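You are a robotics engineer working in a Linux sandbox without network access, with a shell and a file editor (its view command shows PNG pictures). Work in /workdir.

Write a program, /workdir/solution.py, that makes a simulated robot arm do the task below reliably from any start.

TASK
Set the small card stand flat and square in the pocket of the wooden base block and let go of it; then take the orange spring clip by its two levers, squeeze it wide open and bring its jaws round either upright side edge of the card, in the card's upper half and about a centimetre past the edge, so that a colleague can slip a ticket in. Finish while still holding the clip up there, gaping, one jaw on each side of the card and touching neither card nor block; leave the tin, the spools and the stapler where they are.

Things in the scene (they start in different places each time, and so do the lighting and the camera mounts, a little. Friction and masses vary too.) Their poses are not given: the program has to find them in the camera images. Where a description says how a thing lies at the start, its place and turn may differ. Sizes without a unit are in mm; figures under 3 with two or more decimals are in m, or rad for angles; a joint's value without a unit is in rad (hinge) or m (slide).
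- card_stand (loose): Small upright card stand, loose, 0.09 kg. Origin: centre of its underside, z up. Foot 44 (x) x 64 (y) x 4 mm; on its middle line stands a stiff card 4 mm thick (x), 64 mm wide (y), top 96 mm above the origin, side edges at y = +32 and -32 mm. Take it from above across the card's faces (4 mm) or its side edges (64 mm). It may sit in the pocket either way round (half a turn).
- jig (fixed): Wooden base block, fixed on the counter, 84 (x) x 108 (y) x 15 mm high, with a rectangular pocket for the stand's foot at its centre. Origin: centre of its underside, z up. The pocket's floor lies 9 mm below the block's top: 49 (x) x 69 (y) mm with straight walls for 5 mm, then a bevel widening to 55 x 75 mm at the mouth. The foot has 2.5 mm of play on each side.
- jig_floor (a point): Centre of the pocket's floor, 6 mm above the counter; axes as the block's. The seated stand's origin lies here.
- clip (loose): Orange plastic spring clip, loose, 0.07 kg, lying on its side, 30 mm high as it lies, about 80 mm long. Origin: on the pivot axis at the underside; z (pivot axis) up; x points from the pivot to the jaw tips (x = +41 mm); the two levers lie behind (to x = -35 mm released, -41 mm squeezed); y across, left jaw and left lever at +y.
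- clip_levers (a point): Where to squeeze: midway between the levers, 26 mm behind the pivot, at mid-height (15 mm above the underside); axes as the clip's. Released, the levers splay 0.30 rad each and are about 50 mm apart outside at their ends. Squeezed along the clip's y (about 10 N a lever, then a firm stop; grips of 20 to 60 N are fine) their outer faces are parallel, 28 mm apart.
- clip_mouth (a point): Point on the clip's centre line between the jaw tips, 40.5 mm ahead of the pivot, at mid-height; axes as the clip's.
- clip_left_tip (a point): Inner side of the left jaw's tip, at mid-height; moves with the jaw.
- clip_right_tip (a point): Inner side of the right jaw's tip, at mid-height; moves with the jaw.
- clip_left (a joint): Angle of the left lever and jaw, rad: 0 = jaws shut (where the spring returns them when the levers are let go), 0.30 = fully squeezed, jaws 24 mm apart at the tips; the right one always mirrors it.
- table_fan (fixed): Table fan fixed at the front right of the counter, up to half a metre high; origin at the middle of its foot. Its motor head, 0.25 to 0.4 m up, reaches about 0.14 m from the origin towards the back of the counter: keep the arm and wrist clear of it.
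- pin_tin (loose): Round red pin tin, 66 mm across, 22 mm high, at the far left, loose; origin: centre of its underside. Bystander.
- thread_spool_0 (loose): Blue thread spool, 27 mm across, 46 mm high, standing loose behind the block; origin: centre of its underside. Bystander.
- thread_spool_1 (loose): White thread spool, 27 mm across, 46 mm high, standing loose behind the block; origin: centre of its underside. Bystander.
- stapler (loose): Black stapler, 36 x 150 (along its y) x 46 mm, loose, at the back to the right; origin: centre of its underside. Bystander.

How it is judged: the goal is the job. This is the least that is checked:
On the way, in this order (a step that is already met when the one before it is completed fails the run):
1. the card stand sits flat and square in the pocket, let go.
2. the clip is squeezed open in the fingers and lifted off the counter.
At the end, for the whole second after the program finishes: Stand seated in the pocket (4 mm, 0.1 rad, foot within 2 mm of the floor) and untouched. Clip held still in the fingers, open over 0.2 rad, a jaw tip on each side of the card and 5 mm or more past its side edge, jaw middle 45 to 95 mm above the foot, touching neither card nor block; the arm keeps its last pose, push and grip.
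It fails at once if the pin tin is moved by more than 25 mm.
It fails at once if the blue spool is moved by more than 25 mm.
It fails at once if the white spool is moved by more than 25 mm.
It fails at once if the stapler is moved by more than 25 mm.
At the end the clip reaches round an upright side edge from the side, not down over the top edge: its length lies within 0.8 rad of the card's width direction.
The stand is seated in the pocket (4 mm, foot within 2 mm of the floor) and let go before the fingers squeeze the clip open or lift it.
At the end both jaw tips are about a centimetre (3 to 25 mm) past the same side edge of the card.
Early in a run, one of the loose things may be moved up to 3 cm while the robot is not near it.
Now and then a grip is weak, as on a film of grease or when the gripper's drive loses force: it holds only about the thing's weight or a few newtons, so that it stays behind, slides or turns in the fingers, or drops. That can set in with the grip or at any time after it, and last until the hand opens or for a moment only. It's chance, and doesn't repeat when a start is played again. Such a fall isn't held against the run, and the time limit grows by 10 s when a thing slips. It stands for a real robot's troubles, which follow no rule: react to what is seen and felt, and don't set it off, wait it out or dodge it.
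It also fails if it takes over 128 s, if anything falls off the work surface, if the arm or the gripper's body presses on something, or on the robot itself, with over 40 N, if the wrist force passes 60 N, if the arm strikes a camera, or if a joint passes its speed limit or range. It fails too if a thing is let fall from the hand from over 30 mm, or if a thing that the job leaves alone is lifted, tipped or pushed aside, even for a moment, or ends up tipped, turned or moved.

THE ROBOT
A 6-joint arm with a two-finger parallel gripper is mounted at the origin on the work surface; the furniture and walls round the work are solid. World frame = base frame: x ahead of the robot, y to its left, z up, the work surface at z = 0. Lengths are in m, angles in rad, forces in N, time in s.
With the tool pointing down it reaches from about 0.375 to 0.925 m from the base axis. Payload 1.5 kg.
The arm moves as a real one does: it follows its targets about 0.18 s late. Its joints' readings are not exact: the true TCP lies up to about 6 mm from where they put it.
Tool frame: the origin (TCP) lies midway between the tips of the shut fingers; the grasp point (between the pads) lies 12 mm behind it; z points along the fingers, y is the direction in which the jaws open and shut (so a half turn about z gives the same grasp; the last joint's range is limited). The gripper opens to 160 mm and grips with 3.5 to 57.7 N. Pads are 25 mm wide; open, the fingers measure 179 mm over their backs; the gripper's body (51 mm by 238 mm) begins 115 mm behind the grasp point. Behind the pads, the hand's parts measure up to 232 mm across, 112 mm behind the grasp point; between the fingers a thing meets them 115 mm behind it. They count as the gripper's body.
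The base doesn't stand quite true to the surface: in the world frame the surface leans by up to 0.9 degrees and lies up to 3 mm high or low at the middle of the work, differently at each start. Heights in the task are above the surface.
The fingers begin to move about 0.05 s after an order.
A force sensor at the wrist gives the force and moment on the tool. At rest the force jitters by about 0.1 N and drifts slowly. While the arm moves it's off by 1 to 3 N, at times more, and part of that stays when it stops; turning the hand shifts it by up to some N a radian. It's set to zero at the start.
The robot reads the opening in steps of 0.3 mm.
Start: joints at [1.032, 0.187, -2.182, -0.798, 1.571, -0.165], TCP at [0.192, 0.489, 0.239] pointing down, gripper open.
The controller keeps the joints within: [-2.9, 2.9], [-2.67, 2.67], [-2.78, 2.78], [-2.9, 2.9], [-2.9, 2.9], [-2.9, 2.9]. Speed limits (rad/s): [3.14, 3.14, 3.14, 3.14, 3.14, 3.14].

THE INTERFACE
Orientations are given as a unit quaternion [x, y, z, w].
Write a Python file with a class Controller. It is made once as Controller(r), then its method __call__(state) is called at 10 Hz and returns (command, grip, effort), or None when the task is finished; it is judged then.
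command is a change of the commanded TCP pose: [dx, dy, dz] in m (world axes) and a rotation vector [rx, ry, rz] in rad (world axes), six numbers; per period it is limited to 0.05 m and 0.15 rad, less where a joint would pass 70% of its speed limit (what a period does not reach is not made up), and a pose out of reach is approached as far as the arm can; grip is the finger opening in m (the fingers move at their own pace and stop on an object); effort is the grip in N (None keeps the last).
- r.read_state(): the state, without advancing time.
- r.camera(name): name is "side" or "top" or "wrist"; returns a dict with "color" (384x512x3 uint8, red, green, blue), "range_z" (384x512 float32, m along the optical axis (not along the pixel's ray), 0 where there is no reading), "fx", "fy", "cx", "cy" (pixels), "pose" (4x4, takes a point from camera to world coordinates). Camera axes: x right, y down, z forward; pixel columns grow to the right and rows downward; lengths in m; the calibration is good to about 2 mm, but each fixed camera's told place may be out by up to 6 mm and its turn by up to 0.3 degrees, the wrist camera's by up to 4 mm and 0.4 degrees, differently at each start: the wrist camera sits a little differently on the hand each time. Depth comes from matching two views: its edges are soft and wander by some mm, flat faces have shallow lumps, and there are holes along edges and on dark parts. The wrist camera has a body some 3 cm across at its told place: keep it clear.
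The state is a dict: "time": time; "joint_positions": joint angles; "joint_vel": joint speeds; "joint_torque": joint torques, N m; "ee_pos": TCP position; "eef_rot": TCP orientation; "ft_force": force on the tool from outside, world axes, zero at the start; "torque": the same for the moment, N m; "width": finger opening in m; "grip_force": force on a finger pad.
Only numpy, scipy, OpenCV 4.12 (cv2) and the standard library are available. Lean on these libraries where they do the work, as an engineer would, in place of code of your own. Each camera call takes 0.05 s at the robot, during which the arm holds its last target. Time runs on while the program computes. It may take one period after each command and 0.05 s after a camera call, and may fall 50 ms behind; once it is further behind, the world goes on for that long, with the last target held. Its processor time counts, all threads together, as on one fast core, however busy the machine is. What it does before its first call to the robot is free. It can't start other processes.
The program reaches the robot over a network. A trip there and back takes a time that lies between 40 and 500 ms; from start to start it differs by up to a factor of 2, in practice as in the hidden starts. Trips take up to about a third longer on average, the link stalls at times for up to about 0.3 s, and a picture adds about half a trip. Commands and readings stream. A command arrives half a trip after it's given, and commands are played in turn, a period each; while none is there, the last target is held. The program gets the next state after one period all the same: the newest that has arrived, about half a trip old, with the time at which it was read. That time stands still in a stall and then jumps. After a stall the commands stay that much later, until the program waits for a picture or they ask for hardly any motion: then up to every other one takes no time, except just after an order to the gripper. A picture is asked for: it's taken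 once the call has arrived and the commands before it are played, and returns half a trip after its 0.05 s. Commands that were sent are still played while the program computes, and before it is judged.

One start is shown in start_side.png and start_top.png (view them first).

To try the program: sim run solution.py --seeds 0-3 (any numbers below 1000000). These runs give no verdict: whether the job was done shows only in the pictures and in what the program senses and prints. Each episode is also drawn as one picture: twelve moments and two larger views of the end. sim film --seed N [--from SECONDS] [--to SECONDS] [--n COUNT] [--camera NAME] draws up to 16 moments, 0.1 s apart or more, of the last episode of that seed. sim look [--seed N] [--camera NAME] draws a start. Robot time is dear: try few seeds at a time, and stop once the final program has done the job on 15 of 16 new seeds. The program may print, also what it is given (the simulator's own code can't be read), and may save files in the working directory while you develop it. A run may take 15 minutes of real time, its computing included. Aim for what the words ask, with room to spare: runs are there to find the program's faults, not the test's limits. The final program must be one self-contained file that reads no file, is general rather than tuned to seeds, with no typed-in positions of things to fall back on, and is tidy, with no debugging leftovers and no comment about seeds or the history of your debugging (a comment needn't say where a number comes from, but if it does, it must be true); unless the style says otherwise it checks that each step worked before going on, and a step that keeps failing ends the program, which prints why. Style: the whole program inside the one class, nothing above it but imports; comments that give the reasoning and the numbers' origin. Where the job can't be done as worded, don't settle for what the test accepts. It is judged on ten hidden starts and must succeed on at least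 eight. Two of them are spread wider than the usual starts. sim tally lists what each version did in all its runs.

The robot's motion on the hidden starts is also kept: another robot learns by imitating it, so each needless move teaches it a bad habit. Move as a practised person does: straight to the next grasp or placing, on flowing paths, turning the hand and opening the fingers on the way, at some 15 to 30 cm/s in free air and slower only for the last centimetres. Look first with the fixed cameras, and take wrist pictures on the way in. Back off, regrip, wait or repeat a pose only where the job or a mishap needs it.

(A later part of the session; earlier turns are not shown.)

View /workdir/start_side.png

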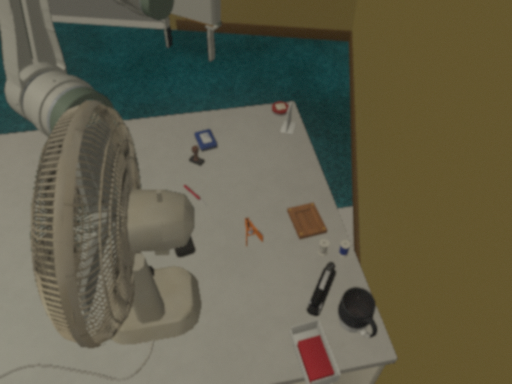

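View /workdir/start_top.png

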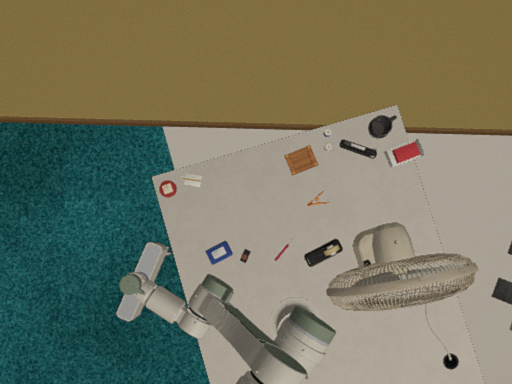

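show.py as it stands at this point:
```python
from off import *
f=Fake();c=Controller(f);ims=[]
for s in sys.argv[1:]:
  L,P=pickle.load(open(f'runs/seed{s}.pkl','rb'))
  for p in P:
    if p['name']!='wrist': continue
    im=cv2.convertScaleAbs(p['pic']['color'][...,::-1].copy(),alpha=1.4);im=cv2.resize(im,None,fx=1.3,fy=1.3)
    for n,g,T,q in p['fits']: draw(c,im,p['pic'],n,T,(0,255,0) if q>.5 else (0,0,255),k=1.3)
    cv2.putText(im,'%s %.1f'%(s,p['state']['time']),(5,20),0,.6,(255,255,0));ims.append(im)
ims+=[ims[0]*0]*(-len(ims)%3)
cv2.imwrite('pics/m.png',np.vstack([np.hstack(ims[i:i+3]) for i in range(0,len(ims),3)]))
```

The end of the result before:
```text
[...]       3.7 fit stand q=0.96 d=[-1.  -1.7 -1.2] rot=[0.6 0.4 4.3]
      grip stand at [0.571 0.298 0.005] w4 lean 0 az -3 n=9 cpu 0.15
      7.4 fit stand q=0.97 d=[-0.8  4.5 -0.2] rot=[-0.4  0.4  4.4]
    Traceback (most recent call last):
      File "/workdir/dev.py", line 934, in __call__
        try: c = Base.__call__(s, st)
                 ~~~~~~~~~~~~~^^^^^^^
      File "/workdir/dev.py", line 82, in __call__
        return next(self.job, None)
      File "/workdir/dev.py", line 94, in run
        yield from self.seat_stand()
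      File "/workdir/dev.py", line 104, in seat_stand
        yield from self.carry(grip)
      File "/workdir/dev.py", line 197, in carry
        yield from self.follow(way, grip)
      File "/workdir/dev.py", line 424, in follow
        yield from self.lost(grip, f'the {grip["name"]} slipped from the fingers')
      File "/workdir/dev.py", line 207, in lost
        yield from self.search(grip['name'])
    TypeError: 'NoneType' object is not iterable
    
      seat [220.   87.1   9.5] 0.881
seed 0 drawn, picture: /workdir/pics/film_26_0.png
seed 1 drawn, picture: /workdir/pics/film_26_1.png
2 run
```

```bash
cd /workdir; wc -l solution.py; cat > lg.py <<'E'
import pickle,sys,numpy as np
np.set_printoptions(precision=1,suppress=True,linewidth=200)
L,P=pickle.load(open(f'runs/seed{sys.argv[1]}.pkl','rb'))
for st,T,o in L:
    if float(sys.argv[2])<=st['time']<=float(sys.argv[3]): print('%.2f'%st['time'],st['ee_pos']*1e3,(T[:3,3]-st['ee_pos'])*1e3,'F',st['ft_force'],'M',st['torque']*100,'w %.1f/%.0f g %.1f'%(st['width']*1e3,o*1e3,st['grip_force']))
E
python3 lg.py 1 4 9; echo; python3 lg.py 0 4.5 10.2; python3 show.py 0 1
```

View /workdir/pics/m.png

```text
911 solution.py
4.03 [565.7 307.7 143.3] [  4.4  -7.2 -23.2] F [-0.8  0.1 -0.5] M [-3.1 -1.4  1.4] w 45.9/46 g 0.0
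4.12 [565.8 307.5 143.1] [  5.5  -9.2 -33.3] F [-0.4  0.1 -0.7] M [-3.4 -0.2  1.2] w 45.9/46 g 0.0
4.22 [566.  307.4 143.1] [  5.6  -9.7 -41.8] F [-0.4 -0.  -0.5] M [-5.2  0.   0.4] w 45.9/46 g 0.0
4.33 [566.4 307.2 142.4] [  5.3  -9.5 -48.7] F [-0.7  0.2 -0.1] M [-3.1  3.2  0.6] w 45.9/46 g 0.0
4.43 [568.6 306.6 139.4] [  3.   -8.9 -53.5] F [0.  0.  1.3] M [-0.8 -1.4  1.1] w 45.9/46 g 0.0
4.53 [569.3 303.6 130. ] [  2.3  -5.9 -49.9] F [0.4 0.3 0.4] M [-2.5  1.8  0.5] w 45.9/46 g 0.0
4.63 [569.5 300.  117.9] [  2.1  -2.3 -39.7] F [ 1.3 -0.1 -0.5] M [-3.5  0.6  0.8] w 45.9/46 g 0.0
4.73 [570.3 298.  107.9] [  1.2  -0.3 -29.7] F [ 0.3 -0.2  0. ] M [-5.3  1.1  1.8] w 45.9/46 g 0.0
4.83 [571.  297.5 100.5] [  0.5   0.1 -22.3] F [ 0.2  0.3 -0.6] M [-4.  -0.5 -0.1] w 45.9/0 g 0.0
4.93 [571.4 297.6  92.5] [  0.1   0.1 -14.4] F [-0.5 -0.1 -0.2] M [-2.3  1.5 -0.1] w 45.9/0 g 0.0
5.03 [571.3 297.5  85.4] [ 0.3  0.2 -7.2] F [-0.3 -0.3 -0. ] M [-4.  -0.7  1.8] w 45.9/0 g 0.0
5.12 [570.8 297.3  80.4] [ 0.8  0.4 -2.2] F [ 0.1 -0.2 -0.3] M [-3.1  1.9  1.2] w 45.9/0 g 0.0
5.23 [571.  297.4  78.3] [ 0.5  0.3 -0.1] F [-0.1  0.6 -0.3] M [-3.4  0.6 -0.3] w 45.2/0 g 0.0
5.33 [571.5 297.6  78.4] [ 0.   0.1 -0.2] F [-0.3  0.1  0.3] M [-3.4  1.6  1.2] w 31.9/0 g 0.0
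5.43 [571.7 297.7  78.5] [-0.1  0.  -0.3] F [0.1 0.1 0. ] M [-4.5  1.2  0.2] w 10.8/0 g 0.0
5.53 [571.5 297.3  78.1] [0.1 0.4 1.5] F [-0.9 -0.4  1.4] M [-23.6  11.8   0.7] w 5.0/0 g 16.0
5.62 [571.5 297.4  78.1] [0.  0.3 5.7] F [-0.4 -0.   0.1] M [-7.1  1.6  0.7] w 5.0/0 g 16.0
5.73 [571.5 297.4  78.1] [ 0.   0.3 14.2] F [-0.9 -0.4  1.6] M [-15.1  19.7   0.7] w 5.0/0 g 16.0
5.83 [571.6 297.4  78.1] [-0.1  0.2 25.3] F [-0.8 -0.8  1.8] M [-13.5  18.5   1.1] w 5.0/0 g 16.0
5.93 [571.5 297.4  77.9] [-2.3 -2.2 36.4] F [0.  0.  0.3] M [-6.9 -8.6  1.4] w 5.0/0 g 6.2
6.02 [571.5 297.4  77.9] [-8.4 -9.  43.9] F [-0.   0.3  0.1] M [-5.8 -8.2  2.2] w 5.0/0 g 6.0
6.12 [570.4 297.1  78.2] [-19.3 -21.7  46.4] F [-0.3  0.3 -1.6] M [-3.   1.3  0. ] w 5.0/0 g 6.0
6.22 [570.  296.8  82.3] [-34.7 -38.8  41.9] F [-0.3  0.7 -1.2] M [-4.2 -1.5  0.3] w 5.0/0 g 6.0
6.33 [569.8 296.8  90.6] [-52.2 -58.2  31.6] F [-0.8 -0.1 -2.2] M [-5.7  1.8  0.7] w 5.0/0 g 6.0
6.42 [570.5 296.8 102.2] [-70.6 -77.5  18.1] F [0.9 1.  0. ] M [-1.7  1.2 -1.2] w 2.0/0 g 0.0
6.53 [569.8 294.5 115.2] [-69.9 -75.2   5.1] F [0.8 0.9 0.5] M [ 0.2 -5.2 -0.7] w 0.5/46 g 0.0
6.62 [563.6 287.9 121.8] [-63.7 -68.6  -1.5] F [ 1.2  1.  -0.1] M [ 2.4 -3.7 -2.1] w 0.5/46 g 0.0
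6.73 [551.3 274.3 125.2] [-51.4 -55.   -4.8] F [-0.  -1.2  1.4] M [ 1.2 -2.2  0.2] w 0.5/46 g 0.0
6.83 [536.3 257.6 125.3] [-36.4 -38.3  -5. ] F [-0.2  1.  -2.6] M [-1.4 -2.8 -0.1] w 0.5/46 g 0.0

4.52 [514.4 300.5 147.8] [  0.   -5.6 -57.8] F [-0.5  0.2  0.3] M [-1.3  2.7 -1.3] w 45.9/46 g 0.0
4.62 [513.5 298.1 135.5] [  0.9  -3.2 -50.9] F [-0.2 -0.6 -0.2] M [-3.4  4.3  1.2] w 45.9/46 g 0.0
4.72 [513.5 296.3 124.2] [  0.9  -1.3 -41.4] F [-0.3  0.  -0.2] M [-3.4  2.2  0.2] w 45.9/46 g 0.0
4.83 [513.7 295.1 114.3] [  0.7  -0.1 -31.5] F [-0.4 -0.  -1. ] M [-4.1  1.   0.4] w 45.9/46 g 0.0
4.92 [514.  294.7 106.2] [  0.5   0.3 -23.5] F [-0.3  0.2  0. ] M [-1.9  2.1  0.2] w 45.9/0 g 0.0
5.03 [514.4 294.9  99.3] [  0.1   0.1 -16.5] F [-0.4  0.  -0.3] M [-1.9  2.   0.1] w 45.9/0 g 0.0
5.12 [514.4 294.8  92.3] [ 0.1  0.2 -9.6] F [-1.8 -0.1 -0.7] M [-2.5  1.4  0.2] w 45.9/0 g 0.0
5.22 [514.  294.7  86.3] [ 0.4  0.3 -3.6] F [-0.1 -0.5 -0.5] M [-3.3  2.   1.5] w 45.9/0 g 0.0
5.33 [513.9 294.6  83.2] [ 0.5  0.4 -0.5] F [-0.5  0.1 -1. ] M [-1.9  2.  -0.7] w 45.9/0 g 0.0
5.42 [514.3 294.7  82.9] [ 0.1  0.2 -0.1] F [-0.6  0.  -0.2] M [-2.4  3.4  0.3] w 36.4/0 g 0.0
5.52 [514.6 294.9  83. ] [-0.1  0.1 -0.3] F [-0.8 -0.2  0.1] M [-2.4  2.  -0. ] w 19.1/0 g 0.0
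5.62 [514.4 294.8  82.8] [-0.   0.2  1.4] F [-0.5  0.4 -1.3] M [ -3.2 -10.7  -0.7] w 5.0/0 g 16.0
5.72 [514.4 294.7  82.8] [0.  0.2 5.6] F [-0.8 -0.4  1.1] M [-8.9 10.6 -0.2] w 5.0/0 g 16.0
5.83 [514.5 294.8  82.8] [-0.1  0.2 14. ] F [-1.6 -0.6  2.3] M [-15.9  28.9   1.4] w 5.0/0 g 16.0
5.92 [514.5 294.8  82.8] [-0.1  0.  25.2] F [-1.7 -0.6  3.5] M [-18.3  36.2  -0.7] w 5.0/0 g 16.0
6.02 [514.6 294.8  82.8] [-0.4 -3.2 36.2] F [-1.7 -0.3  3.2] M [-17.8  32.9  -0.1] w 5.0/0 g 16.0
6.12 [514.6 294.8  82.8] [ -0.9 -12.4  43.9] F [-2.  -0.7  4.1] M [-20.4  40.5   2.1] w 5.0/0 g 16.0
6.22 [514.  294.6  82.8] [ -1.5 -30.   46.9] F [-0.1 -0.2 -0.7] M [  4.  -13.   -0.1] w 5.0/0 g 16.0
6.33 [512.2 293.9  84.8] [ -1.2 -52.7  45. ] F [-1.2 -0.2 -1.8] M [-1.7  2.8  0.2] w 5.0/0 g 16.0
6.42 [512.4 293.9  92.5] [ -3.  -79.   35.8] F [-1.5 -0.1 -2.5] M [-1.1  2.9  0.9] w 5.0/0 g 16.0
6.52 [513.  294.2 102.5] [  -5.3 -105.5   24.4] F [-1.7 -0.4 -2. ] M [ 1.9  0.3 -0.4] w 5.0/0 g 16.0
6.62 [514.3 292.1 115.4] [  -8.2 -129.6   10.1] F [-1.4  0.9 -0.8] M [ 6.   5.6 -0.1] w 5.0/0 g 16.0
6.72 [515.2 284.7 124.9] [ -10.8 -148.5   -0.9] F [0.4 1.3 0.5] M [13.1 -0.   0.3] w 5.0/0 g 16.0
6.83 [513.5 269.  128.5] [ -10.7 -159.    -6. ] F [ 0.7  0.8 -0.4] M [9.3 1.3 0.2] w 5.0/0 g 16.0
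6.92 [511.  247.2 128.4] [  -9.9 -163.3   -7.3] F [-1.8  1.1 -0.1] M [ 3.   3.2 -0. ] w 5.0/0 g 16.0
7.03 [509.7 222.4 127.9] [ -10.1 -161.9   -8.1] F [-0.2 -0.4 -0.8] M [-1.5  0.1 -0.5] w 5.0/0 g 16.0
7.12 [508.  196.5 126.6] [  -9.6 -153.5   -7.8] F [-1.1  0.7  0.2] M [-1.5  2.6  0.3] w 5.0/0 g 16.0
7.22 [506.4 170.5 125.3] [  -8.5 -136.2   -6.9] F [-0.2  0.5 -1.3] M [-2.9  0.7 -0.8] w 5.0/0 g 16.0
7.33 [504.8 144.3 124. ] [  -7.1 -112.9   -5.8] F [ 0.8  0.7 -1.2] M [-1.9  1.1  0.3] w 5.0/0 g 16.0
7.42 [503.2 118.1 122.6] [ -5.4 -87.2  -5.8] F [-1.3  1.1 -0.9] M [-2.1 -1.  -0.7] w 5.0/0 g 16.0
8.18 [497.6  31.9 118.1] [ 0.4 -2.1 -5.6] F [ 0.   0.1 -1.1] M [-2.7  0.3  0. ] w 5.0/0 g 16.0
8.28 [497.5  31.8 117.9] [  0.7  -3.6 -11.1] F [-0.1  0.1 -1.3] M [-3.3  0.5  1.7] w 5.0/0 g 16.0
8.38 [497.5  31.6 117.9] [  0.9  -4.6 -16.3] F [ 0.   0.  -1.5] M [-3.6  1.1  0.1] w 5.0/0 g 16.0
8.48 [497.5  31.4 117.8] [  0.9  -4.8 -20.6] F [-0.1  0.  -1. ] M [-4.2  1.2 -0.6] w 5.0/0 g 16.0
8.58 [497.7  31.3 117.7] [  0.8  -4.7 -24.5] F [-0.   0.4 -1.1] M [-2.7  0.7  0.2] w 5.0/0 g 16.0
8.68 [498.   30.8 116.5] [  0.5  -4.2 -27.3] F [-0.2  0.  -1. ] M [-0.2 -0.7  0.4] w 5.0/0 g 16.0
8.78 [498.1  29.8 113.3] [  0.3  -3.3 -27. ] F [ 1.2  0.  -0.9] M [-1.4  1.  -0. ] w 5.0/0 g 16.0
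8.88 [498.   28.3 107.5] [  0.5  -1.7 -22.2] F [-0.3  0.1 -1.6] M [-4.6 -0.1  0.1] w 5.0/0 g 16.0
8.97 [497.9  27.2 102.5] [  0.6  -0.6 -17.2] F [-0.1 -1.  -0.8] M [-5.3 -0.2  0.4] w 5.0/0 g 16.0
9.08 [498.   26.5  97.5] [  0.5   0.  -12.3] F [-0.8 -0.5 -0.9] M [-4.9 -0.2  0. ] w 5.0/0 g 16.0
9.18 [498.2  26.4  93.6] [ 0.2  0.2 -8.4] F [-0.1 -0.1 -0.9] M [-3.  -0.2 -0.9] w 5.0/46 g 16.0
9.28 [498.2  26.4  89.8] [ 0.3  0.2 -4.6] F [ 0.1 -0.  -1. ] M [-5.1 -2.9 -1.1] w 5.0/46 g 16.0
9.38 [498.   26.4  86.7] [ 0.5  0.2 -1.5] F [ 0.2  0.2 -1.5] M [-3.3 -1.6 -0.8] w 5.0/46 g 16.0
9.48 [499.1  26.3  86.1] [-0.5  3.  -0.2] F [ 0.4 -0.   2.8] M [-3.6 -4.4  0.8] w 5.0/46 g 16.0
```

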